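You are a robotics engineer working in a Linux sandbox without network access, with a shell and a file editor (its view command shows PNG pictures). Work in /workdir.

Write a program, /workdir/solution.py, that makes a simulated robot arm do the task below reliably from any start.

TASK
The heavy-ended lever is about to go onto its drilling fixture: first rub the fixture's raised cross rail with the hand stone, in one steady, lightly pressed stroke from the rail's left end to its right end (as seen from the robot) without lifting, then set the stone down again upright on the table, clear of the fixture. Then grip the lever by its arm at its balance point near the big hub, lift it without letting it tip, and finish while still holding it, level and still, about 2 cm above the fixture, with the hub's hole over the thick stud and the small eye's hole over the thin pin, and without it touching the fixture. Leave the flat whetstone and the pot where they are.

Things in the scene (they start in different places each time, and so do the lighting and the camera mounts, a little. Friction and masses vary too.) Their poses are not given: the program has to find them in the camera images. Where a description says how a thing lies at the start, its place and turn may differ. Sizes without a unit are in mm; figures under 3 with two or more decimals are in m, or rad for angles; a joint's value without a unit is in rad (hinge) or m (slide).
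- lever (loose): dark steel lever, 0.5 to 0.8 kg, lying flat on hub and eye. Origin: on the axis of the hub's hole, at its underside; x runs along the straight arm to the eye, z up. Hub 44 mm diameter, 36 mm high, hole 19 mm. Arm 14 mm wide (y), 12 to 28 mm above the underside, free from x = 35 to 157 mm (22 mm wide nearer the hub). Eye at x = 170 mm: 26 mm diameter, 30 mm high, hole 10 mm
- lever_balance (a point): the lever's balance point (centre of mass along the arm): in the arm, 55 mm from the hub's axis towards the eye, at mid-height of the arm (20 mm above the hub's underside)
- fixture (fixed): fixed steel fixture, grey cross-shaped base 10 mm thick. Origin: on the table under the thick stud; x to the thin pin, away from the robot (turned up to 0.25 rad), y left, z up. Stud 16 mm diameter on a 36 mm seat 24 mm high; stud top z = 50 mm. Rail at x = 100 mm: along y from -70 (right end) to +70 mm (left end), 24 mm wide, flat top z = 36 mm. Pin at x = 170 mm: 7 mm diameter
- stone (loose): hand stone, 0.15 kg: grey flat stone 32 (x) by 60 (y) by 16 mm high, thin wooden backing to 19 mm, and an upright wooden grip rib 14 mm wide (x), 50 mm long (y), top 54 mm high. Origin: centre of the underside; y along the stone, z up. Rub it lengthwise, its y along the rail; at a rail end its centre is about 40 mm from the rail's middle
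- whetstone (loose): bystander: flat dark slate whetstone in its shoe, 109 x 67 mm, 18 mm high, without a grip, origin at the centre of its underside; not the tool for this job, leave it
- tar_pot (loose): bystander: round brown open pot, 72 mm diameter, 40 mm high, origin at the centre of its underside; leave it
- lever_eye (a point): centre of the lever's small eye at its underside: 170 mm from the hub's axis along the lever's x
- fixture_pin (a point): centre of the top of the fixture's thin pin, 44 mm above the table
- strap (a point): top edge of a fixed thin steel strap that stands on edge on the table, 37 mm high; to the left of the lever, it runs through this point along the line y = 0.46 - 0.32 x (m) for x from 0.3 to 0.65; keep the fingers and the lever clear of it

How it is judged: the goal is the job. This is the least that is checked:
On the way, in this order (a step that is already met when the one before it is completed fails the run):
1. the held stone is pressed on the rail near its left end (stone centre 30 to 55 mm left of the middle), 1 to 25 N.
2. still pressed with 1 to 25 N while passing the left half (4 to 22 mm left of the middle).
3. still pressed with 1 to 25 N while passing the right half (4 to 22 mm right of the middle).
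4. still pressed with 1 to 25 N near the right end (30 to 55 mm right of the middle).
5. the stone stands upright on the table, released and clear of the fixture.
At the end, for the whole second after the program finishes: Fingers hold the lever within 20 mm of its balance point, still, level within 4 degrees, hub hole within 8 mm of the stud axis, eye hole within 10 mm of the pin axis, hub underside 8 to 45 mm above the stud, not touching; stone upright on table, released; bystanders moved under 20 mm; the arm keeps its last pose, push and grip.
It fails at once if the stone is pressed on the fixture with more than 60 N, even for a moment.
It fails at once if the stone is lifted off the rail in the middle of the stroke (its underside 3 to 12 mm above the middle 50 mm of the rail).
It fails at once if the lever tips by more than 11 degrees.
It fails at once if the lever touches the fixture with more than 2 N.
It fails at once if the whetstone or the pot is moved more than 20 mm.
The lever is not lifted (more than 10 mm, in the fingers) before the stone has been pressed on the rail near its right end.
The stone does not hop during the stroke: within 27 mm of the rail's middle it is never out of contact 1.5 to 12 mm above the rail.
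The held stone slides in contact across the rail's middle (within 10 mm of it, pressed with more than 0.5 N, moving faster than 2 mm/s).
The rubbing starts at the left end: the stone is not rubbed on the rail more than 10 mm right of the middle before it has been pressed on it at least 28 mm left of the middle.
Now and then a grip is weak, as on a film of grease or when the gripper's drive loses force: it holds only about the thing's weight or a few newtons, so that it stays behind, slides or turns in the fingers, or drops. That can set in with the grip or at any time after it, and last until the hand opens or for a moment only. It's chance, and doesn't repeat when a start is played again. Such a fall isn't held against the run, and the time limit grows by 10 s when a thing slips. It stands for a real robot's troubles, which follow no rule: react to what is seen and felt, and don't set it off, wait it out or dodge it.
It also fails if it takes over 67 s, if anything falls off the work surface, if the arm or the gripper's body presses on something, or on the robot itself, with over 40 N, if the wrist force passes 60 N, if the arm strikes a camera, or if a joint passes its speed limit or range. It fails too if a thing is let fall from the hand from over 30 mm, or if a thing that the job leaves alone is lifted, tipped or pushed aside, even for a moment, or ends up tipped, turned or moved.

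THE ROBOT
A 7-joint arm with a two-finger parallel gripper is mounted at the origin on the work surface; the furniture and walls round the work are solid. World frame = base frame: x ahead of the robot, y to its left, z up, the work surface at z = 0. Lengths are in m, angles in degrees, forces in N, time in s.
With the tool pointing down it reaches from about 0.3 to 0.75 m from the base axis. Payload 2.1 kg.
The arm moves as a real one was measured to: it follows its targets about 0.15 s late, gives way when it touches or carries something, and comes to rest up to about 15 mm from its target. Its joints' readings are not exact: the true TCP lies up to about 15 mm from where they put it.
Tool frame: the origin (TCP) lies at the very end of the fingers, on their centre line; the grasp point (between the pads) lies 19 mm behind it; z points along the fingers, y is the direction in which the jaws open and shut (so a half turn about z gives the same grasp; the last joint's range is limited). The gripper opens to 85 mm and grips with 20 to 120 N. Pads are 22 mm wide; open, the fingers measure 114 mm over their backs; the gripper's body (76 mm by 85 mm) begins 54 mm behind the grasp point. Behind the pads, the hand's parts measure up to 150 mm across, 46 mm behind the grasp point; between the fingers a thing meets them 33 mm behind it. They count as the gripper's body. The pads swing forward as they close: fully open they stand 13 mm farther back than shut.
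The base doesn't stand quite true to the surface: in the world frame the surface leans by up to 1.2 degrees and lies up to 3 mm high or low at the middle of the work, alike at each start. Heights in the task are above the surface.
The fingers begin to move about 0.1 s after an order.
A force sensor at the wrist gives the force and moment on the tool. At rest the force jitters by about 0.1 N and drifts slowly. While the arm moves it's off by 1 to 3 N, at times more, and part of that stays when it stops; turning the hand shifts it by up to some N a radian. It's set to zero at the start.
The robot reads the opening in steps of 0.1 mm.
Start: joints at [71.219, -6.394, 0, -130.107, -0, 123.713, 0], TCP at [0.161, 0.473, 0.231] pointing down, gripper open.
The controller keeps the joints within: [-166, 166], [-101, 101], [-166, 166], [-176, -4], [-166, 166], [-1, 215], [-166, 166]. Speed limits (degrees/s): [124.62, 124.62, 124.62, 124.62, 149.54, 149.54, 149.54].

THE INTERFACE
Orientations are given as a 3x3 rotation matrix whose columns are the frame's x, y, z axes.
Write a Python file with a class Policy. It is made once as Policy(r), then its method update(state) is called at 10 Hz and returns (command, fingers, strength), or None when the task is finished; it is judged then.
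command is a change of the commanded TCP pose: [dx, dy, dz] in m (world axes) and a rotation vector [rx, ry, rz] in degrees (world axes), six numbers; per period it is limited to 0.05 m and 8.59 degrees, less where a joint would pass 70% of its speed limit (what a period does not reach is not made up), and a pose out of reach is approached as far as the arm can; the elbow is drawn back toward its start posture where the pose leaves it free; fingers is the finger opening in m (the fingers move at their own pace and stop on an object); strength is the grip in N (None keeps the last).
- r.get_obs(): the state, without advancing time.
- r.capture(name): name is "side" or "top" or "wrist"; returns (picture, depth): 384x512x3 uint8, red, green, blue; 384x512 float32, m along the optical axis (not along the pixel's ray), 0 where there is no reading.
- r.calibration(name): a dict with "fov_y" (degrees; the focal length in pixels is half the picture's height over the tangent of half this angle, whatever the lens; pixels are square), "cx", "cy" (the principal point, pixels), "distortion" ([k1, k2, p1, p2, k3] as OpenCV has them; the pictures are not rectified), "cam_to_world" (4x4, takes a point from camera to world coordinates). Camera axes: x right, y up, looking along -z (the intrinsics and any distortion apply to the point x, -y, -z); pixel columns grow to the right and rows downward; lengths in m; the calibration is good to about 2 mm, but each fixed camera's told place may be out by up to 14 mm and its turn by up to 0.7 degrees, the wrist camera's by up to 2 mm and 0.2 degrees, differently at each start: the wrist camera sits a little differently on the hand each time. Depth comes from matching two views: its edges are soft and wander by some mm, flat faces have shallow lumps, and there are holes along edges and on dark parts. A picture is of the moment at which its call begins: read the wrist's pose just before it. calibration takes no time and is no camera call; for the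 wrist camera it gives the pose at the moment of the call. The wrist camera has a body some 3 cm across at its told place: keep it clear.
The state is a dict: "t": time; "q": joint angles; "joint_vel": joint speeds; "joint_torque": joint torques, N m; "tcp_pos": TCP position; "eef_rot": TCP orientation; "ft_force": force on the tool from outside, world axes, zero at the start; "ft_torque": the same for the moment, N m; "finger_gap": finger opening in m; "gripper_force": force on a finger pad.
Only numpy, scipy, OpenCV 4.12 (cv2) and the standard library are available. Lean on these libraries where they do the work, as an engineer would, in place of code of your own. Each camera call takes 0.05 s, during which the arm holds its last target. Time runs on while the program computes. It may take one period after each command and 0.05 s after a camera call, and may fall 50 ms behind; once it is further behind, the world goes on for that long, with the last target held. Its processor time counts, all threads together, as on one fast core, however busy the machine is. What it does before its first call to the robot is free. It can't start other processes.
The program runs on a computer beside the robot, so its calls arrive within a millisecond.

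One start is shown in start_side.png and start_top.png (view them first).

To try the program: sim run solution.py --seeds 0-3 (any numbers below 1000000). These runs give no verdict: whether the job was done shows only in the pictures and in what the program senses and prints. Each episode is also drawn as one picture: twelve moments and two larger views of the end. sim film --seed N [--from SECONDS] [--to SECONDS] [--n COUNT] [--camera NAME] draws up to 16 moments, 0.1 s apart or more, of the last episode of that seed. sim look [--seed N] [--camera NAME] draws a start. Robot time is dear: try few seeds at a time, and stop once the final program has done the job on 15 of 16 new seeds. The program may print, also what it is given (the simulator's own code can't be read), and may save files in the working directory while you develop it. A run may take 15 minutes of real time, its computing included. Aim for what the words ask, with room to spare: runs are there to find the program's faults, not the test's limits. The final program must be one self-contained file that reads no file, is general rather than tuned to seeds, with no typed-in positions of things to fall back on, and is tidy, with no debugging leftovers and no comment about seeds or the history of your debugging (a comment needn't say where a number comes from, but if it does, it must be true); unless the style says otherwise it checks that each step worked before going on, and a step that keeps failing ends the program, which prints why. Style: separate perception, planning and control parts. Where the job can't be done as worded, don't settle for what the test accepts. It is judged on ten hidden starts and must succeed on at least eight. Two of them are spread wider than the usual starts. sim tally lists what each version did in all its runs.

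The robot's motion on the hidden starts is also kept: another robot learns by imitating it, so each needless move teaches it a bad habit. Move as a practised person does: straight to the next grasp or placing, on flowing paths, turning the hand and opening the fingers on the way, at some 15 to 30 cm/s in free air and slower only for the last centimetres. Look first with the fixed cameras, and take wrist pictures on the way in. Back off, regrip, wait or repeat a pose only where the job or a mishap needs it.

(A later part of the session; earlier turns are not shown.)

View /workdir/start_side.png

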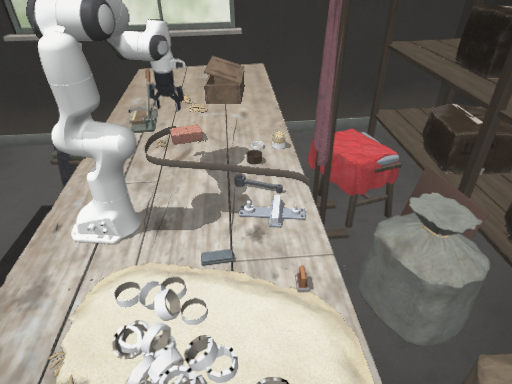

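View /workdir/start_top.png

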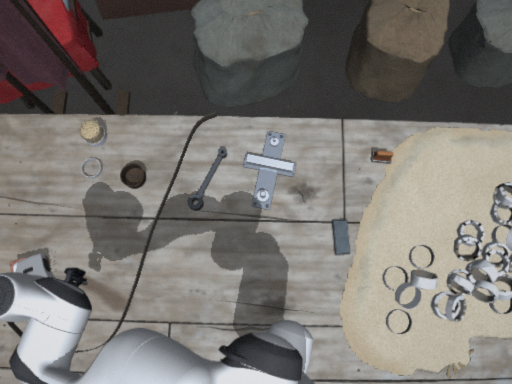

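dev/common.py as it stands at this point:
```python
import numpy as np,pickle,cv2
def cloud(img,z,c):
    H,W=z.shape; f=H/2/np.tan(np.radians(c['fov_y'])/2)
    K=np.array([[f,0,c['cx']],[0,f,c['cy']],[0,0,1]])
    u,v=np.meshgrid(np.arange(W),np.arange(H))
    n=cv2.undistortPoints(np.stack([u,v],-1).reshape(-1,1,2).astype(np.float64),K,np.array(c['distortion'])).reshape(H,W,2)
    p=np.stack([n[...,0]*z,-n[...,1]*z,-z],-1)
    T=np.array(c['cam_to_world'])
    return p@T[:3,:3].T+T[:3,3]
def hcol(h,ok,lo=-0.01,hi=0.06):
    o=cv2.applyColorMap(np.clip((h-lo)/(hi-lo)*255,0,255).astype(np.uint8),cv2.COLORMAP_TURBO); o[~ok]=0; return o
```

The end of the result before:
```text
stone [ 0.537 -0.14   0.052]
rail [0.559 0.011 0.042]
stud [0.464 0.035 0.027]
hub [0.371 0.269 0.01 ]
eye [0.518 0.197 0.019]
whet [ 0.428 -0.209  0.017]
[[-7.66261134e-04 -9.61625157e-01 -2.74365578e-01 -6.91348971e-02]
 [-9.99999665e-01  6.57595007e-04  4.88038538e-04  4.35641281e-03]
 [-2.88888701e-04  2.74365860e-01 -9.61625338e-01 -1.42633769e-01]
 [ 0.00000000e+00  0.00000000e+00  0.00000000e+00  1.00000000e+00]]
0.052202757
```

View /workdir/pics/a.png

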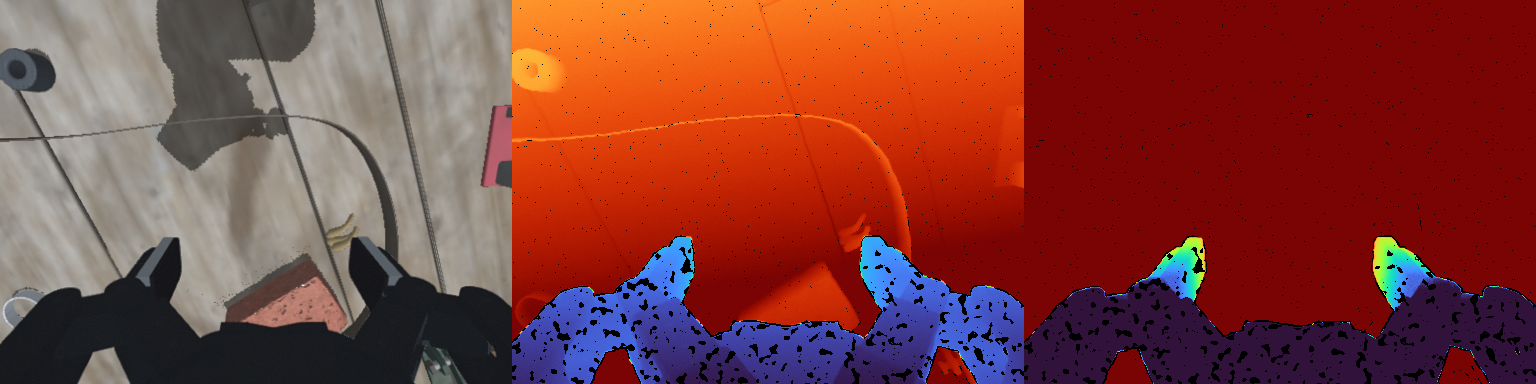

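```bash
cd /workdir; cat > dev/ident.py <<'E'
import numpy as np, pickle
from scipy.spatial.transform import Rotation as Ro
def down(yaw):
    c,s=np.cos(np.radians(yaw)),np.sin(np.radians(yaw)); return np.array([[c,s,0],[s,-c,0],[0,0,-1.]])
class Policy:
    def __init__(s,r):
        s.r=r; o=r.get_obs(); s.p=o['tcp_pos'].copy(); s.R=o['eef_rot'].copy(); s.f=0.085; s.log=[]; s.pics={}; s.g=s.run(); s.tag=''
    def pic(s,n):
        o=s.r.get_obs(); c=s.r.calibration('wrist'); i,z=s.r.capture('wrist'); s.pics[n]=(i,z,c,o)
    def move(s,p,yaw,T,pic=None):
        p0,R0=s.p.copy(),s.R.copy(); rv=Ro.from_matrix(down(yaw)@R0.T).as_rotvec(); n=int(T*10)
        for k in range(1,n+1):
            u=k/n; w=u**3*(10-15*u+6*u*u)
            if pic and k==pic[1]: s.pic(pic[0])
            yield p0+(np.array(p)-p0)*w, Ro.from_rotvec(rv*w).as_matrix()@R0
    def hold(s,T):
        for k in range(int(T*10)): yield s.p,s.R
    def run(s):
        s.f=0.045
        s.tag='A'; yield from s.move([.537,-.14,.14],65,3.0,('fly',17)); yield from s.hold(1.2); s.pic('stone')
        s.tag='B'; yield from s.move([.537,-.14,.085],65,0.8); yield from s.hold(1); s.pic('stone2')
        s.f=0.014
        s.tag='C'; yield from s.move([.56,.05,.12],80,1.5); yield from s.hold(1); s.pic('rail')
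        s.tag='D'
        for k in range(20): yield s.p+[0,-.001,0],s.R
        for k in range(20): yield s.p+[0,0,-.001],s.R
        for k in range(20): yield s.p+[0.001,0,0],s.R
        for k in range(20): yield s.p+[0,0,.001],s.R
        s.tag='E'; yield from s.move([.515,.025,.09],-13,1.8); yield from s.hold(1); s.pic('fix')
        s.f=0.045
        s.tag='F'; yield from s.move([.42,.245,.10],-26,1.5,('fly2',9)); yield from s.hold(1); s.pic('lever')
        s.f=0.0
        s.tag='G'; yield from s.move([.38,.08,.09],0,1.2); yield from s.move([.38,.08,.025],0,1.); s.pic('shut');f0=s.st['ft_force'][2]
        s.tag='H'
        for k in range(70):
            if s.st['ft_force'][2]-f0>14: break
            yield s.p+[0,0,-.001],s.R
        yield from s.hold(1); s.pic('touch')
        s.tag='I'
        for k in range(20): yield s.p+[0,0,.001],s.R
    def update(s,st):
        s.st=st
        try: p,R=next(s.g)
        except StopIteration:
            pickle.dump((s.log,s.pics),open('/workdir/data/ident.pkl','wb')); return None
        s.log.append((s.tag,st,p.copy(),R.copy()))
        c=np.r_[p-s.p,np.degrees(Ro.from_matrix(R@s.R.T).as_rotvec())]; s.p,s.R=p.copy(),R.copy()
        return c,s.f,40
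E
sim run dev/ident.py --seeds 0; cat > dev/v2.py <<'E'
from common import *
from scipy.spatial.transform import Rotation as Ro
np.set_printoptions(suppress=True,precision=1,linewidth=200,floatmode='fixed')
log,pics=pickle.load(open('data/ident.pkl','rb'))
for k,(tag,st,p,R) in enumerate(log):
    if tag in 'ABHI' or k%2==0: print(tag,'%.2f'%st['t'],p*1e3,st['tcp_pos']*1e3,(st['tcp_pos']-p)*1e3,np.degrees(Ro.from_matrix(st['eef_rot']@R.T).as_rotvec()),st['ft_force'],'%.1f'%(st['finger_gap']*1e3))
o=[]
for n,(i,z,c,ob) in pics.items():
    P=cloud(i,z,c); o.append(np.hstack([i[:,:,::-1],hcol(P[...,2],z>0)]))
o=o+[o[0]*0]*(len(o)%2)
cv2.imwrite('pics/a.png',np.vstack([np.hstack(o[k:k+2]) for k in range(0,len(o),2)]))
E
python3 dev/v2.py
```

View /workdir/pics/a.png

```text
seed 0: ran (32.15 s)
  peaks (forces smoothed over 0.04 s; joint_speed as a share of its limit): {'wrist_N': 17.83, 'joint_speed': 0.57}
seed 0 drawn, picture: /workdir/pics/film_9_0.png
1 run
A 0.00 [161.1 473.1 229.9] [161.0 473.4 229.9] [-0.1  0.2  0.0] [-0.0  0.0  0.0] [0.0 0.0 0.0] 85.4
A 0.10 [162.0 471.7 229.7] [161.0 473.4 229.9] [-1.0  1.7  0.2] [0.0 0.0 0.0] [-0.0 -0.1  0.1] 85.4
A 0.20 [164.2 468.1 229.2] [161.0 473.4 229.9] [-3.2  5.2  0.8] [-0.0  0.0  0.1] [-0.2 -0.0 -0.1] 73.2
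A 0.30 [168.2 461.6 228.2] [161.0 473.3 229.9] [-7.2 11.8  1.7] [-0.0  0.0  0.1] [-0.1 -0.0 -0.0] 59.1
A 0.40 [174.3 451.6 226.7] [161.5 472.8 229.6] [-12.8  21.3   2.8] [-0.0  0.0  0.1] [-0.8  0.4  0.6] 45.5
A 0.50 [182.7 437.8 224.7] [164.3 469.8 227.5] [-18.4  31.9   2.8] [-0.3  0.1 -0.1] [-0.7  0.7  0.5] 45.0
A 0.60 [193.6 420.2 222.1] [170.3 462.7 224.4] [-23.3  42.6   2.3] [-0.7  0.3 -0.3] [-1.1  0.7 -0.2] 45.0
A 0.70 [206.8 398.6 219.0] [178.9 451.2 221.6] [-27.9  52.6   2.6] [-1.0  0.6 -0.4] [-1.2  0.8 -0.1] 45.0
A 0.80 [222.3 373.3 215.3] [189.8 434.8 219.3] [-32.5  61.5   4.1] [-1.4  0.8 -0.4] [-1.0  1.1 -0.6] 45.0
A 0.90 [239.9 344.6 211.1] [202.8 413.7 217.1] [-37.1  69.1   6.0] [-1.8  1.0 -0.4] [-1.1  0.1 -0.3] 45.0
A 1.00 [259.3 312.9 206.4] [218.0 388.5 214.3] [-41.3  75.6   7.9] [-2.1  1.2 -0.5] [-0.1  0.9 -0.8] 45.0
A 1.10 [280.3 278.6 201.4] [235.6 359.9 210.6] [-44.7  81.3   9.3] [-2.2  1.4 -0.5] [-0.2  0.6 -0.4] 45.0
A 1.20 [302.5 242.4 196.1] [255.1 328.0 206.3] [-47.5  85.6  10.2] [-2.2  1.5 -0.5] [ 0.9  1.7 -0.6] 45.0
A 1.30 [325.5 204.9 190.6] [275.8 293.3 201.6] [-49.8  88.4  11.0] [-2.1  1.6 -0.6] [-1.5  0.2 -0.6] 45.0
A 1.40 [349.0 166.7 185.0] [297.2 256.4 196.8] [-51.8  89.7  11.9] [-1.8  1.7 -0.6] [ 0.2  2.0 -0.8] 45.0
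A 1.50 [372.4 128.5 179.4] [318.8 218.2 192.1] [-53.6  89.7  12.7] [-1.5  1.7 -0.6] [ 0.8  1.3 -0.2] 45.0
A 1.60 [395.4  90.9 173.9] [340.5 179.4 187.4] [-54.9  88.5  13.6] [-1.0  1.6 -0.7] [0.4 1.1 0.5] 45.0
A 1.75 [417.6  54.7 168.5] [368.3 126.3 182.1] [-49.3  71.6  13.6] [-0.0  1.3 -0.9] [ 1.6 -1.8 -0.4] 45.0
A 1.85 [438.6  20.5 163.5] [380.2 103.2 179.0] [-58.5  82.7  15.5] [ 0.6  1.0 -0.6] [ 0.1  1.2 -0.3] 45.0
A 1.95 [458.1 -11.3 158.9] [397.1  73.7 175.1] [-61.0  85.0  16.3] [ 1.1  0.5 -0.4] [ 1.3  1.3 -0.4] 45.0
A 2.05 [475.7 -40.0 154.7] [418.3  35.4 171.6] [-57.3  75.4  16.9] [ 0.9 -0.1 -0.3] [ 2.3 -0.1  0.5] 45.0
A 2.15 [491.2 -65.3 151.0] [438.0  -0.5 168.0] [-53.1  64.8  17.0] [ 0.9 -0.4 -0.4] [ 0.1 -0.3 -0.3] 45.0
A 2.25 [504.4 -86.8 147.8] [455.7 -30.0 164.2] [-48.7  56.8  16.4] [ 0.9 -0.5 -0.4] [ 1.3 -0.8  1.2] 45.0
A 2.35 [ 515.2 -104.5  145.2] [472.0 -54.7 160.2] [-43.2  49.7  15.0] [ 0.8 -0.4 -0.4] [ 1.0 -0.3 -0.1] 45.0
A 2.45 [ 523.7 -118.2  143.2] [487.0 -76.7 156.1] [-36.7  41.6  12.9] [ 0.5 -0.3 -0.4] [ 0.8  0.5 -0.2] 45.0
A 2.55 [ 529.8 -128.2  141.7] [500.4 -97.0 152.0] [-29.4  31.2  10.2] [ 0.2 -0.3 -0.4] [ 0.8 -0.6  0.2] 45.0
A 2.65 [ 533.8 -134.7  140.8] [ 511.7 -113.9  148.1] [-22.1  20.8   7.3] [-0.2 -0.4 -0.5] [ 1.4 -0.9  0.3] 45.0
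A 2.75 [ 536.0 -138.4  140.2] [ 520.8 -126.1  144.6] [-15.2  12.2   4.4] [-0.5 -0.4 -0.5] [ 1.4  0.1 -0.8] 45.0
A 2.85 [ 536.9 -139.8  140.0] [ 527.5 -134.3  141.8] [-9.4  5.5  1.8] [-0.8 -0.4 -0.5] [ 1.2 -1.1  0.3] 45.0
A 2.95 [ 537.0 -140.0  140.0] [ 531.9 -139.3  140.0] [-5.1  0.7 -0.0] [-0.9 -0.5 -0.5] [ 1.3 -0.4  0.2] 45.0
A 3.05 [ 537.0 -140.0  140.0] [ 534.5 -141.6  139.1] [-2.5 -1.6 -0.9] [-1.0 -0.5 -0.6] [ 0.9 -0.7  0.2] 45.0
A 3.15 [ 537.0 -140.0  140.0] [ 535.7 -141.7  138.8] [-1.3 -1.7 -1.2] [-0.8 -0.6 -0.6] [ 0.8 -0.2 -0.1] 45.0
A 3.25 [ 537.0 -140.0  140.0] [ 536.4 -141.0  138.5] [-0.6 -1.0 -1.5] [-0.6 -0.6 -0.6] [ 0.8 -0.3  0.3] 45.0
A 3.35 [ 537.0 -140.0  140.0] [ 536.8 -140.4  138.0] [-0.2 -0.4 -2.0] [-0.5 -0.6 -0.5] [ 0.6 -0.4  0.4] 45.0
A 3.45 [ 537.0 -140.0  140.0] [ 537.2 -140.0  137.5] [ 0.2  0.0 -2.5] [-0.3 -0.6 -0.6] [ 0.6 -0.2  0.3] 45.0
A 3.55 [ 537.0 -140.0  140.0] [ 537.6 -139.6  137.2] [ 0.6  0.4 -2.8] [-0.1 -0.6 -0.6] [ 0.7 -0.3  0.1] 45.0
A 3.65 [ 537.0 -140.0  140.0] [ 538.0 -139.2  136.8] [ 1.0  0.8 -3.2] [ 0.1 -0.7 -0.6] [ 0.5 -0.2  0.1] 45.0
A 3.75 [ 537.0 -140.0  140.0] [ 538.4 -138.9  136.5] [ 1.4  1.1 -3.5] [ 0.2 -0.7 -0.6] [ 0.7 -0.1 -0.0] 45.0
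A 3.85 [ 537.0 -140.0  140.0] [ 538.6 -138.8  136.2] [ 1.6  1.2 -3.8] [ 0.3 -0.7 -0.5] [ 0.7 -0.2  0.3] 45.0
A 3.95 [ 537.0 -140.0  140.0] [ 538.8 -138.9  135.9] [ 1.8  1.1 -4.1] [ 0.3 -0.6 -0.3] [ 0.6 -0.0  0.1] 45.0
A 4.05 [ 537.0 -140.0  140.0] [ 538.9 -139.0  135.7] [ 1.9  1.0 -4.3] [ 0.3 -0.6 -0.2] [ 0.6 -0.2  0.2] 45.0
A 4.15 [ 537.0 -140.0  140.0] [ 539.1 -139.1  135.5] [ 2.1  0.9 -4.5] [ 0.3 -0.6 -0.1] [ 0.5 -0.1  0.2] 45.0
B 4.25 [ 537.0 -140.0  139.1] [ 539.3 -139.1  135.3] [ 2.3  0.9 -3.9] [ 0.4 -0.6  0.0] [ 0.6 -0.1  0.4] 45.0
B 4.40 [ 537.0 -140.0  134.3] [ 539.4 -139.2  135.0] [2.4 0.8 0.7] [ 0.4 -0.6  0.2] [ 0.4 -0.0  0.3] 45.0
B 4.50 [ 537.0 -140.0  124.9] [ 539.3 -139.2  134.7] [2.3 0.8 9.8] [ 0.4 -0.6  0.2] [ 0.6 -0.1  0.2] 45.0
B 4.60 [ 537.0 -140.0  112.5] [ 539.3 -138.8  134.2] [ 2.3  1.2 21.7] [ 0.5 -0.5  0.3] [0.9 0.0 0.6] 45.0
B 4.70 [ 537.0 -140.0  100.1] [ 537.7 -138.1  131.2] [ 0.7  1.9 31.1] [ 0.7 -0.2  0.3] [ 0.6 -0.7  1.6] 45.0
B 4.80 [ 537.0 -140.0   90.7] [ 533.6 -137.5  122.4] [-3.4  2.5 31.8] [0.8 0.6 0.3] [ 0.1 -0.4  0.6] 45.0
B 4.90 [ 537.0 -140.0   85.9] [ 531.4 -137.9  109.5] [-5.6  2.1 23.6] [0.7 1.1 0.3] [ 0.9 -0.6  0.7] 45.0
B 5.00 [ 537.0 -140.0   85.0] [ 531.1 -138.7   96.2] [-5.9  1.3 11.2] [0.4 1.4 0.3] [ 1.0 -0.6 -0.3] 45.0
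B 5.10 [ 537.0 -140.0   85.0] [ 531.6 -139.2   86.4] [-5.4  0.8  1.4] [0.2 1.4 0.4] [-0.0  0.0 -1.4] 45.0
B 5.20 [ 537.0 -140.0   85.0] [ 532.1 -139.3   82.3] [-4.9  0.7 -2.7] [0.2 1.4 0.4] [ 0.5 -0.5 -0.9] 45.0
B 5.30 [ 537.0 -140.0   85.0] [ 532.8 -139.3   82.1] [-4.2  0.7 -2.9] [0.3 1.2 0.3] [ 0.7 -0.2  0.0] 45.0
B 5.40 [ 537.0 -140.0   85.0] [ 533.1 -139.2   81.9] [-3.9  0.8 -3.1] [0.4 1.2 0.3] [ 0.4  0.1 -0.0] 45.0
B 5.50 [ 537.0 -140.0   85.0] [ 533.2 -138.9   81.7] [-3.8  1.1 -3.3] [0.5 1.1 0.3] [ 0.4 -0.3  0.2] 45.0
B 5.60 [ 537.0 -140.0   85.0] [ 533.4 -138.5   81.5] [-3.6  1.5 -3.5] [0.6 1.1 0.3] [ 0.4 -0.3  0.2] 45.0
B 5.70 [ 537.0 -140.0   85.0] [ 533.6 -138.1   81.3] [-3.4  1.9 -3.7] [0.7 1.0 0.3] [ 0.4 -0.1  0.4] 45.0
B 5.80 [ 537.0 -140.0   85.0] [ 533.7 -137.9   81.1] [-3.3  2.1 -3.9] [0.8 1.0 0.3] [ 0.6 -0.1  0.3] 45.0
B 5.90 [ 537.0 -140.0   85.0] [ 533.8 -137.8   81.0] [-3.2  2.2 -4.0] [0.9 1.0 0.3] [ 0.6 -0.2  0.3] 45.0
B 6.00 [ 537.0 -140.0   85.0] [ 533.9 -137.8   80.9] [-3.1  2.2 -4.1] [0.9 1.0 0.4] [ 0.9 -0.1  0.4] 45.0
C 6.10 [ 537.1 -139.5   85.1] [ 534.0 -137.8   80.8] [-3.1  1.7 -4.3] [0.9 1.0 0.4] [0.6 0.1 0.4] 45.0
C 6.35 [ 538.3 -129.0   87.0] [ 534.1 -137.7   80.8] [-4.3 -8.7 -6.2] [ 1.0  1.0 -0.2] [ 0.5 -0.3  0.4] 31.7
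C 6.55 [ 541.8 -100.1   92.3] [ 536.1 -131.0   81.8] [ -5.7 -30.9 -10.6] [ 1.0  0.9 -1.7] [-0.5 -1.7 -0.1] 14.0
C 6.75 [547.1 -56.8 100.3] [ 543.3 -106.7   86.0] [ -3.7 -49.9 -14.3] [ 1.1  0.5 -3.4] [ 0.3 -1.3  0.3] 14.0
C 6.95 [552.7 -10.3 108.9] [553.3 -64.3  93.6] [  0.6 -54.0 -15.3] [ 1.1 -0.2 -4.0] [-0.2 -0.4  0.9] 14.0
C 7.15 [557.2  26.8 115.7] [559.5 -14.4 102.0] [  2.3 -41.2 -13.7] [ 1.2 -0.7 -3.3] [0.5 1.4 1.7] 14.0
C 7.35 [559.6  46.3 119.3] [560.3  26.0 109.6] [  0.8 -20.3  -9.7] [ 1.2 -0.9 -1.6] [-0.1  0.8  1.2] 14.0
C 7.55 [560.0  50.0 120.0] [562.2  48.2 114.9] [ 2.2 -1.8 -5.1] [ 1.2 -1.0  0.1] [-0.4  1.1  0.4] 14.0
C 7.75 [560.0  50.0 120.0] [562.6  52.5 116.4] [ 2.6  2.5 -3.6] [ 1.2 -0.9  0.7] [-1.1  0.0  0.3] 14.0
C 7.95 [560.0  50.0 120.0] [562.5  52.4 116.3] [ 2.5  2.4 -3.7] [ 1.1 -0.9  0.7] [-0.9  0.3  0.3] 14.0
C 8.15 [560.0  50.0 120.0] [562.5  52.4 116.3] [ 2.5  2.4 -3.7] [ 1.1 -0.9  0.7] [-1.0  0.3  0.3] 14.0
C 8.35 [560.0  50.0 120.0] [562.5  52.4 116.3] [ 2.5  2.4 -3.7] [ 1.1 -0.9  0.7] [-1.0  0.0  0.5] 14.0
C 8.55 [560.0  50.0 120.0] [562.5  52.4 116.3] [ 2.5  2.4 -3.7] [ 1.1 -0.9  0.7] [-1.0  0.2  0.2] 14.0
D 8.80 [560.0  48.0 120.0] [562.5  52.4 116.3] [ 2.5  4.4 -3.7] [ 1.1 -0.9  0.7] [-0.9  0.1  0.4] 14.0
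D 9.00 [560.0  46.0 120.0] [562.5  52.1 116.3] [ 2.5  6.1 -3.7] [ 1.1 -0.9  0.7] [-1.0  0.1  0.5] 14.0
D 9.20 [560.0  44.0 120.0] [562.7  49.9 116.3] [ 2.7  5.9 -3.7] [ 1.1 -0.9  0.5] [-0.9 -0.1  0.2] 14.0
D 9.40 [560.0  42.0 120.0] [562.8  48.0 116.3] [ 2.8  6.0 -3.7] [ 1.0 -0.9  0.3] [-1.0  0.1  0.5] 14.0
D 9.60 [560.0  40.0 120.0] [562.9  46.2 116.3] [ 2.9  6.2 -3.7] [ 1.0 -0.9  0.1] [-0.6  0.0  0.6] 14.0
D 9.80 [560.0  38.0 120.0] [563.1  44.3 116.3] [ 3.1  6.3 -3.7] [ 1.0 -0.9 -0.0] [-1.0  0.2  0.3] 14.0
D 10.00 [560.0  36.0 120.0] [563.2  42.5 116.2] [ 3.2  6.5 -3.8] [ 0.9 -0.9 -0.2] [-0.8  0.3  0.2] 14.0
D 10.20 [560.0  34.0 120.0] [563.3  40.6 116.2] [ 3.3  6.6 -3.8] [ 0.9 -0.9 -0.4] [-0.9  0.3  0.2] 14.0
D 10.40 [560.0  32.0 120.0] [563.4  38.8 116.2] [ 3.4  6.8 -3.8] [ 0.8 -0.9 -0.6] [-1.0  0.4  0.4] 14.0
D 10.60 [560.0  30.0 120.0] [563.5  36.8 116.2] [ 3.5  6.8 -3.8] [ 0.8 -0.9 -0.8] [-0.6  0.2  0.5] 14.0
D 10.80 [560.0  30.0 118.0] [563.6  34.8 116.2] [ 3.6  4.8 -1.8] [ 0.8 -0.9 -0.9] [-1.1 -0.1  0.3] 14.0
D 11.00 [560.0  30.0 116.0] [563.5  34.2 116.1] [3.5 4.2 0.1] [ 0.8 -0.9 -1.0] [-0.7  0.3  0.2] 14.0
D 11.20 [560.0  30.0 114.0] [563.4  34.2 116.1] [3.4 4.2 2.1] [ 0.8 -0.8 -1.0] [-0.8  0.3  0.4] 14.0
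D 11.40 [560.0  30.0 112.0] [562.9  34.1 114.7] [2.9 4.1 2.7] [ 0.8 -0.7 -1.0] [-0.9  0.1  0.4] 14.0
D 11.60 [560.0  30.0 110.0] [562.0  34.1 112.4] [2.0 4.1 2.4] [ 0.8 -0.5 -1.0] [-1.0  0.2  0.3] 14.0
D 11.80 [560.0  30.0 108.0] [561.3  34.0 110.6] [1.3 4.0 2.6] [ 0.7 -0.3 -1.0] [-0.7  0.2  0.5] 14.0
D 12.00 [560.0  30.0 106.0] [560.6  34.0 108.8] [0.6 4.0 2.8] [ 0.7 -0.1 -1.0] [-0.6 -0.0  0.1] 14.0
D 12.20 [560.0  30.0 104.0] [559.8  34.0 106.8] [-0.2  4.0  2.8] [ 0.7  0.1 -1.0] [-0.6 -0.0  0.5] 14.0
D 12.40 [560.0  30.0 102.0] [559.0  33.9 105.0] [-1.0  3.9  3.0] [ 0.7  0.3 -1.0] [-1.1  0.3  0.3] 14.0
D 12.60 [560.0  30.0 100.0] [558.3  33.9 103.1] [-1.7  3.9  3.1] [ 0.7  0.5 -1.0] [-0.5  0.4  0.5] 14.0
D 12.80 [562.0  30.0 100.0] [557.5  33.8 101.2] [-4.5  3.8  1.2] [ 0.7  0.7 -1.0] [-0.9  0.4  0.4] 14.0
D 13.00 [564.0  30.0 100.0] [557.2  33.8 100.4] [-6.8  3.8  0.4] [ 0.7  0.8 -1.0] [-0.7  0.1  0.3] 14.0
D 13.20 [566.0  30.0 100.0] [557.4  33.7 100.5] [-8.6  3.7  0.5] [ 0.7  0.7 -1.0] [-0.8  0.2  0.5] 14.0
D 13.40 [568.0  30.0 100.0] [559.3  33.7 101.0] [-8.7  3.7  1.0] [ 0.7  0.6 -1.0] [-0.8  0.1  0.3] 14.0
D 13.60 [570.0  30.0 100.0] [561.6  33.7 100.7] [-8.4  3.7  0.7] [ 0.7  0.5 -1.0] [-1.0  0.2  0.1] 14.0
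D 13.80 [572.0  30.0 100.0] [564.0  33.8 100.6] [-8.0  3.8  0.6] [ 0.7  0.4 -1.0] [-1.1 -0.2  0.5] 14.0
D 14.00 [574.0  30.0 100.0] [566.4  33.8 100.5] [-7.6  3.8  0.5] [ 0.7  0.3 -1.0] [-1.0  0.4  0.6] 14.0
D 14.20 [576.0  30.0 100.0] [568.7  33.8 100.5] [-7.3  3.8  0.5] [ 0.7  0.2 -1.0] [-0.8  0.3  0.3] 14.0
D 14.40 [578.0  30.0 100.0] [571.1  33.8 100.4] [-6.9  3.8  0.4] [ 0.7  0.1 -1.0] [-0.7 -0.1  0.1] 14.0
D 14.60 [580.0  30.0 100.0] [573.5  33.9 100.3] [-6.5  3.9  0.3] [ 0.7 -0.0 -1.0] [-0.9  0.3  0.3] 14.0
D 14.80 [580.0  30.0 102.0] [575.8  33.9 100.3] [-4.2  3.9 -1.7] [ 0.7 -0.1 -1.0] [-0.9  0.1  0.3] 14.0
D 15.00 [580.0  30.0 104.0] [577.5  33.9 101.0] [-2.5  3.9 -3.0] [ 0.7 -0.3 -1.0] [-1.0  0.0  0.1] 14.0
D 15.20 [580.0  30.0 106.0] [578.9  34.0 102.0] [-1.1  4.0 -4.0] [ 0.7 -0.4 -1.0] [-1.0 -0.1  0.3] 14.0
D 15.40 [580.0  30.0 108.0] [580.1  34.1 103.1] [ 0.1  4.1 -4.9] [ 0.7 -0.5 -1.0] [-0.9  0.0  0.4] 14.0
D 15.60 [580.0  30.0 110.0] [581.4  34.2 104.1] [ 1.4  4.2 -5.9] [ 0.8 -0.7 -1.0] [-0.7 -0.3  0.4] 14.0
D 15.80 [580.0  30.0 112.0] [582.7  34.2 105.2] [ 2.7  4.2 -6.8] [ 0.8 -0.8 -1.0] [-0.8  0.3  0.2] 14.0
D 16.00 [580.0  30.0 114.0] [583.8  34.3 106.2] [ 3.8  4.3 -7.8] [ 0.8 -0.9 -1.0] [-0.8  0.3  0.4] 14.0
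D 16.20 [580.0  30.0 116.0] [584.2  34.3 108.0] [ 4.2  4.3 -8.0] [ 0.8 -0.9 -1.0] [-0.8  0.0 -0.1] 14.0
D 16.40 [580.0  30.0 118.0] [584.1  34.3 110.2] [ 4.1  4.3 -7.8] [ 0.8 -0.9 -1.0] [-1.2 -0.1  0.3] 14.0
D 16.60 [580.0  30.0 120.0] [584.1  34.3 112.2] [ 4.1  4.3 -7.8] [ 0.8 -0.9 -1.0] [-0.9  0.0  0.3] 14.0
E 16.80 [579.3  29.9 119.7] [584.1  34.4 114.2] [ 4.8  4.4 -5.5] [ 0.8 -0.9  0.1] [-0.7  0.3  0.4] 14.0
E 17.00 [575.0  29.6 117.7] [583.9  34.1 114.9] [ 8.8  4.5 -2.8] [ 0.7 -0.9  6.1] [-0.8  0.2  0.2] 14.0
E 17.20 [566.4  29.0 113.7] [583.0  31.9 114.4] [16.6  2.9  0.7] [ 0.6 -0.8 16.0] [ 0.0 -0.3  0.4] 14.0
E 17.40 [554.2  28.0 108.1] [575.6  29.5 109.4] [21.4  1.5  1.3] [ 0.5 -0.1 23.9] [ 0.2 -0.0 -0.1] 14.0
E 17.60 [540.8  27.0 101.9] [561.1  28.0 104.0] [20.4  1.0  2.1] [ 0.4  1.1 28.4] [ 2.1  0.1 -1.1] 14.0
E 17.80 [528.6  26.0  96.3] [546.3  26.2  98.9] [17.6  0.2  2.6] [ 0.1  1.6 29.0] [ 3.8 -2.0  1.0] 14.0
E 18.00 [520.0  25.4  92.3] [533.2  24.4  92.8] [13.2 -1.0  0.5] [-0.2  1.7 24.6] [ 3.3 -2.4 -0.7] 14.0
E 18.20 [515.7  25.1  90.3] [523.3  23.4  88.7] [ 7.5 -1.7 -1.6] [-0.5  1.5 16.3] [ 4.1 -5.7 -1.1] 14.0
E 18.40 [515.0  25.0  90.0] [517.6  22.8  86.9] [ 2.6 -2.2 -3.1] [-0.6  1.4  8.7] [ 4.9 -5.3 -0.0] 14.0
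E 18.60 [515.0  25.0  90.0] [516.1  22.7  86.7] [ 1.1 -2.3 -3.3] [-0.6  1.2  5.4] [ 4.5 -5.6  0.0] 14.0
E 18.80 [515.0  25.0  90.0] [516.1  22.7  86.9] [ 1.1 -2.3 -3.1] [-0.6  1.2  4.8] [ 4.9 -5.8 -0.3] 14.0
E 19.00 [515.0  25.0  90.0] [516.1  22.7  86.9] [ 1.1 -2.3 -3.1] [-0.6  1.2  4.7] [ 4.9 -6.2 -0.1] 14.0
E 19.20 [515.0  25.0  90.0] [516.1  22.7  86.8] [ 1.1 -2.3 -3.2] [-0.6  1.2  4.7] [ 5.0 -6.1 -0.1] 14.0
E 19.40 [515.0  25.0  90.0] [516.1  23.1  86.8] [ 1.1 -1.9 -3.2] [-0.6  1.2  4.6] [ 4.8 -6.2 -0.3] 14.0
F 19.65 [513.2  29.2  90.2] [516.1  23.2  86.7] [ 2.9 -6.0 -3.4] [-0.5  1.2  4.8] [ 5.0 -6.0 -0.1] 14.0
F 19.85 [503.4  51.8  91.2] [515.4  25.7  86.6] [ 12.0 -26.1  -4.6] [-0.4  1.2  6.0] [ 4.8 -7.0 -0.5] 42.2
F 20.05 [484.8  94.8  93.2] [509.0  43.5  86.3] [ 24.2 -51.3  -6.9] [-0.0  1.4  7.6] [ 5.1 -8.0 -1.1] 45.0
F 20.25 [461.6 148.7  95.6] [492.7  85.9  87.6] [ 31.2 -62.8  -8.0] [0.3 1.6 8.7] [ 4.9 -7.3 -0.4] 45.0
F 20.50 [439.9 198.8  97.9] [462.8 153.8  91.9] [ 22.8 -45.0  -6.0] [0.4 1.6 8.4] [ 3.2 -5.2 -0.4] 45.0
F 20.70 [425.5 232.3  99.4] [444.9 190.7  94.7] [ 19.4 -41.6  -4.7] [0.3 1.4 7.6] [ 5.9 -7.8 -1.3] 45.0
F 20.90 [420.3 244.4 100.0] [425.5 232.0  96.2] [  5.3 -12.5  -3.8] [0.2 1.3 6.1] [ 4.2 -6.0 -1.0] 45.0
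F 21.10 [420.0 245.0 100.0] [418.1 245.6  96.6] [-1.9  0.6 -3.4] [0.1 1.2 4.7] [ 4.7 -6.8  0.1] 45.0
F 21.30 [420.0 245.0 100.0] [417.9 245.9  96.7] [-2.1  0.9 -3.3] [0.0 1.2 4.2] [ 4.7 -7.1 -0.2] 45.0
F 21.50 [420.0 245.0 100.0] [418.0 245.8  96.7] [-2.0  0.8 -3.3] [0.0 1.2 4.2] [ 4.6 -7.3 -0.2] 45.0
F 21.70 [420.0 245.0 100.0] [418.2 245.4  96.6] [-1.8  0.4 -3.4] [0.0 1.2 4.1] [ 4.6 -7.4 -0.2] 45.0
F 21.90 [420.0 245.0 100.0] [418.2 245.5  96.6] [-1.8  0.5 -3.4] [-0.0  1.2  4.1] [ 4.7 -7.2 -0.2] 45.0
G 22.10 [419.8 244.2  99.9] [418.2 245.4  96.6] [-1.6  1.2 -3.4] [-0.0  1.2  4.0] [ 4.7 -7.3  0.0] 45.0
G 22.35 [415.9 227.9  99.0] [418.3 245.1  96.6] [ 2.5 17.2 -2.4] [-0.1  1.2  1.4] [ 4.6 -6.7 -0.3] 31.7
G 22.55 [406.1 187.8  96.5] [418.1 236.8  95.1] [12.0 49.0 -1.4] [-0.4  1.3 -4.8] [ 4.7 -6.2 -0.5] 1.7
G 22.75 [393.9 137.2  93.5] [411.6 201.8  90.3] [17.7 64.6 -3.1] [-1.0  1.8 -8.5] [ 4.4 -5.6  0.5] 0.0
G 22.95 [384.1  97.1  91.0] [400.8 148.3  87.4] [16.6 51.2 -3.7] [-0.9  2.0 -7.9] [ 3.6 -5.5 -0.4] 0.0
G 23.15 [380.2  80.8  90.1] [387.9 103.3  86.6] [ 7.7 22.4 -3.4] [-0.4  1.9 -3.6] [ 4.4 -5.9  0.2] 0.0
G 23.35 [380.0  80.0  89.4] [380.1  82.9  87.4] [ 0.1  2.9 -2.0] [-0.1  1.6  0.5] [ 4.8 -5.6 -0.2] 0.0
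G 23.55 [380.0  80.0  79.4] [378.8  81.5  88.2] [-1.2  1.5  8.8] [-0.0  1.3  1.8] [ 5.1 -4.8 -0.0] 0.0
G 23.75 [380.0  80.0  57.5] [377.4  81.3  85.3] [-2.6  1.3 27.8] [0.0 1.0 2.1] [ 4.6 -4.6  0.8] 0.0
G 23.95 [380.0  80.0  35.6] [374.8  80.1  69.4] [-5.2  0.1 33.8] [-0.1  0.7  2.3] [ 5.8 -5.3  0.2] 0.0
G 24.15 [380.0  80.0  25.6] [374.2  78.9  44.8] [-5.8 -1.1 19.3] [-0.5  0.7  2.6] [ 4.5 -4.5  0.1] 0.0
H 24.35 [380.0  80.0  24.0] [373.4  78.2  27.2] [-6.6 -1.8  3.2] [-0.7  0.7  2.8] [ 4.5 -5.0 -0.2] 0.0
H 24.50 [380.0  80.0  23.0] [374.9  78.4  24.5] [-5.1 -1.6  1.5] [-0.7  0.7  2.8] [ 4.7 -5.1 -0.3] 0.0
H 24.60 [380.0  80.0  22.0] [375.7  78.6  24.9] [-4.3 -1.4  2.9] [-0.7  0.6  2.8] [ 5.0 -4.6  0.2] 0.0
H 24.70 [380.0  80.0  21.0] [375.8  78.7  24.9] [-4.2 -1.3  3.9] [-0.7  0.6  2.8] [ 4.6 -4.7 -0.1] 0.0
H 24.80 [380.0  80.0  20.0] [375.7  78.7  24.7] [-4.3 -1.3  4.7] [-0.7  0.6  2.8] [ 4.6 -4.5  0.1] 0.0
H 24.90 [380.0  80.0  19.0] [375.7  78.7  24.0] [-4.3 -1.3  5.0] [-0.7  0.6  2.8] [ 4.7 -4.7  0.0] 0.0
H 25.00 [380.0  80.0  18.0] [375.5  78.7  22.9] [-4.5 -1.3  4.9] [-0.7  0.6  2.8] [ 4.5 -4.9 -0.1] 0.0
H 25.10 [380.0  80.0  17.0] [375.4  78.7  21.7] [-4.6 -1.3  4.7] [-0.7  0.6  2.8] [ 4.6 -4.8 -0.1] 0.0
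H 25.20 [380.0  80.0  16.0] [375.3  78.6  20.6] [-4.7 -1.4  4.6] [-0.7  0.6  2.8] [ 4.9 -4.9  0.1] 0.0
H 25.30 [380.0  80.0  15.0] [375.2  78.6  19.6] [-4.8 -1.4  4.6] [-0.7  0.6  2.8] [ 4.8 -5.0  0.1] 0.0
H 25.40 [380.0  80.0  14.0] [375.1  78.6  18.6] [-4.9 -1.4  4.6] [-0.6  0.6  2.8] [ 4.7 -4.8  0.0] 0.0
H 25.50 [380.0  80.0  13.0] [375.1  78.6  17.7] [-4.9 -1.4  4.7] [-0.6  0.6  2.8] [ 4.9 -4.7 -0.1] 0.0
H 25.60 [380.0  80.0  12.0] [375.0  78.6  16.7] [-5.0 -1.4  4.7] [-0.6  0.6  2.8] [ 4.9 -5.1 -0.1] 0.0
H 25.70 [380.0  80.0  11.0] [374.9  78.6  15.7] [-5.1 -1.4  4.7] [-0.6  0.6  2.8] [ 4.6 -5.0  0.2] 0.0
H 25.80 [380.0  80.0  10.0] [374.8  78.6  14.8] [-5.2 -1.4  4.8] [-0.6  0.6  2.8] [ 4.5 -4.9  0.0] 0.0
H 25.90 [380.0  80.0   9.0] [374.8  78.6  13.8] [-5.2 -1.4  4.8] [-0.6  0.6  2.8] [ 4.7 -4.7  0.1] 0.0
H 26.00 [380.0  80.0   8.0] [374.8  78.6  12.8] [-5.2 -1.4  4.8] [-0.6  0.6  2.8] [ 4.7 -4.8  0.1] 0.0
H 26.10 [380.0  80.0   7.0] [374.9  78.6  11.8] [-5.1 -1.4  4.8] [-0.6  0.6  2.8] [ 4.8 -4.9  0.5] 0.0
H 26.20 [380.0  80.0   6.0] [374.9  78.6  10.8] [-5.1 -1.4  4.8] [-0.6  0.6  2.8] [ 4.6 -5.0 -0.2] 0.0
H 26.30 [380.0  80.0   5.0] [374.9  78.6   9.8] [-5.1 -1.4  4.8] [-0.6  0.6  2.8] [ 4.9 -4.7 -0.3] 0.0
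H 26.40 [380.0  80.0   4.0] [374.9  78.6   8.8] [-5.1 -1.4  4.8] [-0.6  0.6  2.8] [ 4.9 -5.1  0.0] 0.0
H 26.50 [380.0  80.0   3.0] [374.9  78.6   7.8] [-5.1 -1.4  4.8] [-0.6  0.6  2.8] [ 4.7 -4.8  0.2] 0.0
H 26.60 [380.0  80.0   2.0] [374.9  78.6   6.8] [-5.1 -1.4  4.8] [-0.6  0.6  2.8] [ 4.5 -4.8  0.2] 0.0
H 26.70 [380.0  80.0   1.0] [374.9  78.6   5.9] [-5.1 -1.4  4.9] [-0.6  0.6  2.8] [ 4.7 -4.6 -0.1] 0.0
H 26.80 [380.0  80.0  -0.0] [374.9  78.6   4.9] [-5.1 -1.4  4.9] [-0.6  0.6  2.8] [ 4.6 -5.0 -0.1] 0.0
H 26.90 [380.0  80.0  -1.0] [375.0  78.6   4.3] [-5.0 -1.4  5.3] [-0.6  0.6  2.8] [ 1.6 -5.7  7.8] 0.0
H 27.00 [380.0  80.0  -2.0] [375.0  78.6   4.3] [-5.0 -1.4  6.3] [-0.6  0.6  2.8] [ 1.4 -5.5  7.7] 0.0
H 27.10 [380.0  80.0  -3.0] [375.0  78.6   4.3] [-5.0 -1.4  7.3] [-0.6  0.6  2.8] [ 1.7 -5.6  7.7] 0.0
H 27.20 [380.0  80.0  -4.0] [375.0  78.6   4.3] [-5.0 -1.4  8.3] [-0.6  0.6  2.8] [ 1.5 -5.8  7.8] 0.0
H 27.30 [380.0  80.0  -5.0] [374.9  78.6   4.3] [-5.1 -1.4  9.3] [-0.6  0.6  2.8] [ 1.7 -5.7  8.4] 0.0
H 27.40 [380.0  80.0  -6.0] [374.9  78.6   4.3] [-5.1 -1.4 10.3] [-0.6  0.6  2.8] [ 1.6 -5.8  9.5] 0.0
H 27.50 [380.0  80.0  -7.0] [374.9  78.6   4.3] [-5.1 -1.4 11.3] [-0.6  0.6  2.8] [ 1.1 -5.7 10.9] 0.0
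H 27.60 [380.0  80.0  -8.0] [374.9  78.6   4.2] [-5.1 -1.4 12.2] [-0.6  0.6  2.8] [ 0.6 -6.0 12.4] 0.0
H 27.70 [380.0  80.0  -9.0] [374.9  78.6   4.2] [-5.1 -1.4 13.2] [-0.6  0.6  2.8] [ 0.2 -6.2 13.7] 0.0
H 27.80 [380.0  80.0  -9.0] [374.9  78.6   4.2] [-5.1 -1.4 13.2] [-0.6  0.6  2.7] [-0.3 -6.1 15.2] 0.0
H 27.90 [380.0  80.0  -9.0] [374.9  78.6   4.2] [-5.1 -1.4 13.2] [-0.6  0.6  2.7] [-0.8 -6.4 16.4] 0.0
H 28.00 [380.0  80.0  -9.0] [374.9  78.6   4.2] [-5.1 -1.4 13.2] [-0.6  0.6  2.7] [-0.7 -6.3 16.4] 0.0
H 28.10 [380.0  80.0  -9.0] [374.9  78.6   4.2] [-5.1 -1.4 13.2] [-0.5  0.6  2.7] [-0.6 -6.3 16.5] 0.0
H 28.20 [380.0  80.0  -9.0] [374.9  78.6   4.2] [-5.1 -1.4 13.2] [-0.5  0.6  2.7] [-0.8 -6.3 16.4] 0.0
H 28.30 [380.0  80.0  -9.0] [374.9  78.6   4.2] [-5.1 -1.4 13.2] [-0.5  0.6  2.7] [-0.8 -6.2 16.6] 0.0
H 28.40 [380.0  80.0  -9.0] [374.9  78.6   4.2] [-5.1 -1.4 13.2] [-0.5  0.6  2.7] [-0.8 -6.3 16.6] 0.0
H 28.50 [380.0  80.0  -9.0] [374.9  78.6   4.2] [-5.1 -1.4 13.2] [-0.5  0.6  2.7] [-0.8 -6.5 16.6] 0.0
H 28.60 [380.0  80.0  -9.0] [374.9  78.6   4.2] [-5.1 -1.4 13.2] [-0.5  0.6  2.7] [-0.7 -6.2 16.7] 0.0
H 28.70 [380.0  80.0  -9.0] [374.9  78.6   4.2] [-5.1 -1.4 13.2] [-0.5  0.6  2.7] [-0.8 -6.4 16.7] 0.0
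I 28.80 [380.0  80.0  -8.0] [374.9  78.6   4.2] [-5.1 -1.4 12.2] [-0.5  0.6  2.7] [-0.7 -6.3 16.6] 0.0
I 28.95 [380.0  80.0  -7.0] [374.9  78.6   4.2] [-5.1 -1.4 11.2] [-0.5  0.6  2.7] [-0.7 -6.3 16.7] 0.0
I 29.05 [380.0  80.0  -6.0] [374.9  78.6   4.2] [-5.1 -1.4 10.2] [-0.5  0.6  2.7] [-1.0 -6.2 16.8] 0.0
I 29.15 [380.0  80.0  -5.0] [374.9  78.6   4.2] [-5.1 -1.4  9.2] [-0.5  0.6  2.7] [-0.7 -6.4 16.7] 0.0
I 29.25 [380.0  80.0  -4.0] [374.9  78.6   4.2] [-5.1 -1.4  8.2] [-0.5  0.6  2.7] [-1.0 -6.2 16.8] 0.0
I 29.35 [380.0  80.0  -3.0] [374.9  78.6   4.2] [-5.1 -1.4  7.2] [-0.5  0.6  2.7] [-0.7 -6.3 17.1] 0.0
I 29.45 [380.0  80.0  -2.0] [374.9  78.6   4.2] [-5.1 -1.4  6.2] [-0.5  0.6  2.7] [-0.9 -6.2 16.2] 0.0
I 29.55 [380.0  80.0  -1.0] [374.9  78.6   4.2] [-5.1 -1.4  5.2] [-0.5  0.6  2.7] [-0.6 -6.3 15.0] 0.0
I 29.65 [380.0  80.0  -0.0] [375.0  78.6   4.2] [-5.0 -1.4  4.2] [-0.5  0.6  2.7] [-0.4 -6.3 13.8] 0.0
I 29.75 [380.0  80.0   1.0] [375.0  78.6   4.3] [-5.0 -1.4  3.3] [-0.5  0.6  2.7] [-0.2 -6.1 12.9] 0.0
I 29.85 [380.0  80.0   2.0] [375.0  78.6   4.3] [-5.0 -1.4  2.3] [-0.5  0.6  2.7] [-0.1 -6.1 11.8] 0.0
I 29.95 [380.0  80.0   3.0] [375.0  78.6   4.3] [-5.0 -1.4  1.3] [-0.5  0.6  2.7] [-0.2 -6.2 10.7] 0.0
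I 30.05 [380.0  80.0   4.0] [375.1  78.6   4.3] [-4.9 -1.4  0.3] [-0.5  0.6  2.7] [ 0.1 -6.0  9.6] 0.0
I 30.15 [380.0  80.0   5.0] [375.1  78.6   4.3] [-4.9 -1.4 -0.7] [-0.5  0.6  2.7] [-0.0 -6.3  8.7] 0.0
I 30.25 [380.0  80.0   6.0] [375.1  78.6   4.4] [-4.9 -1.4 -1.6] [-0.5  0.6  2.7] [ 0.1 -6.2  7.5] 0.0
I 30.35 [380.0  80.0   7.0] [375.1  78.6   4.4] [-4.9 -1.4 -2.6] [-0.5  0.6  2.7] [ 0.4 -6.1  6.4] 0.0
I 30.45 [380.0  80.0   8.0] [375.1  78.6   4.4] [-4.9 -1.4 -3.6] [-0.5  0.6  2.7] [ 0.4 -6.2  5.4] 0.0
I 30.55 [380.0  80.0   9.0] [375.2  78.7   4.5] [-4.8 -1.3 -4.5] [-0.5  0.6  2.7] [ 0.7 -6.3  4.1] 0.0
I 30.65 [380.0  80.0  10.0] [375.6  78.8   4.7] [-4.4 -1.2 -5.3] [-0.5  0.5  2.7] [ 4.3 -5.0 -0.4] 0.0
I 30.75 [380.0  80.0  11.0] [377.7  79.6   5.6] [-2.3 -0.4 -5.4] [-0.4  0.3  2.7] [ 4.4 -4.4  0.1] 0.0
```

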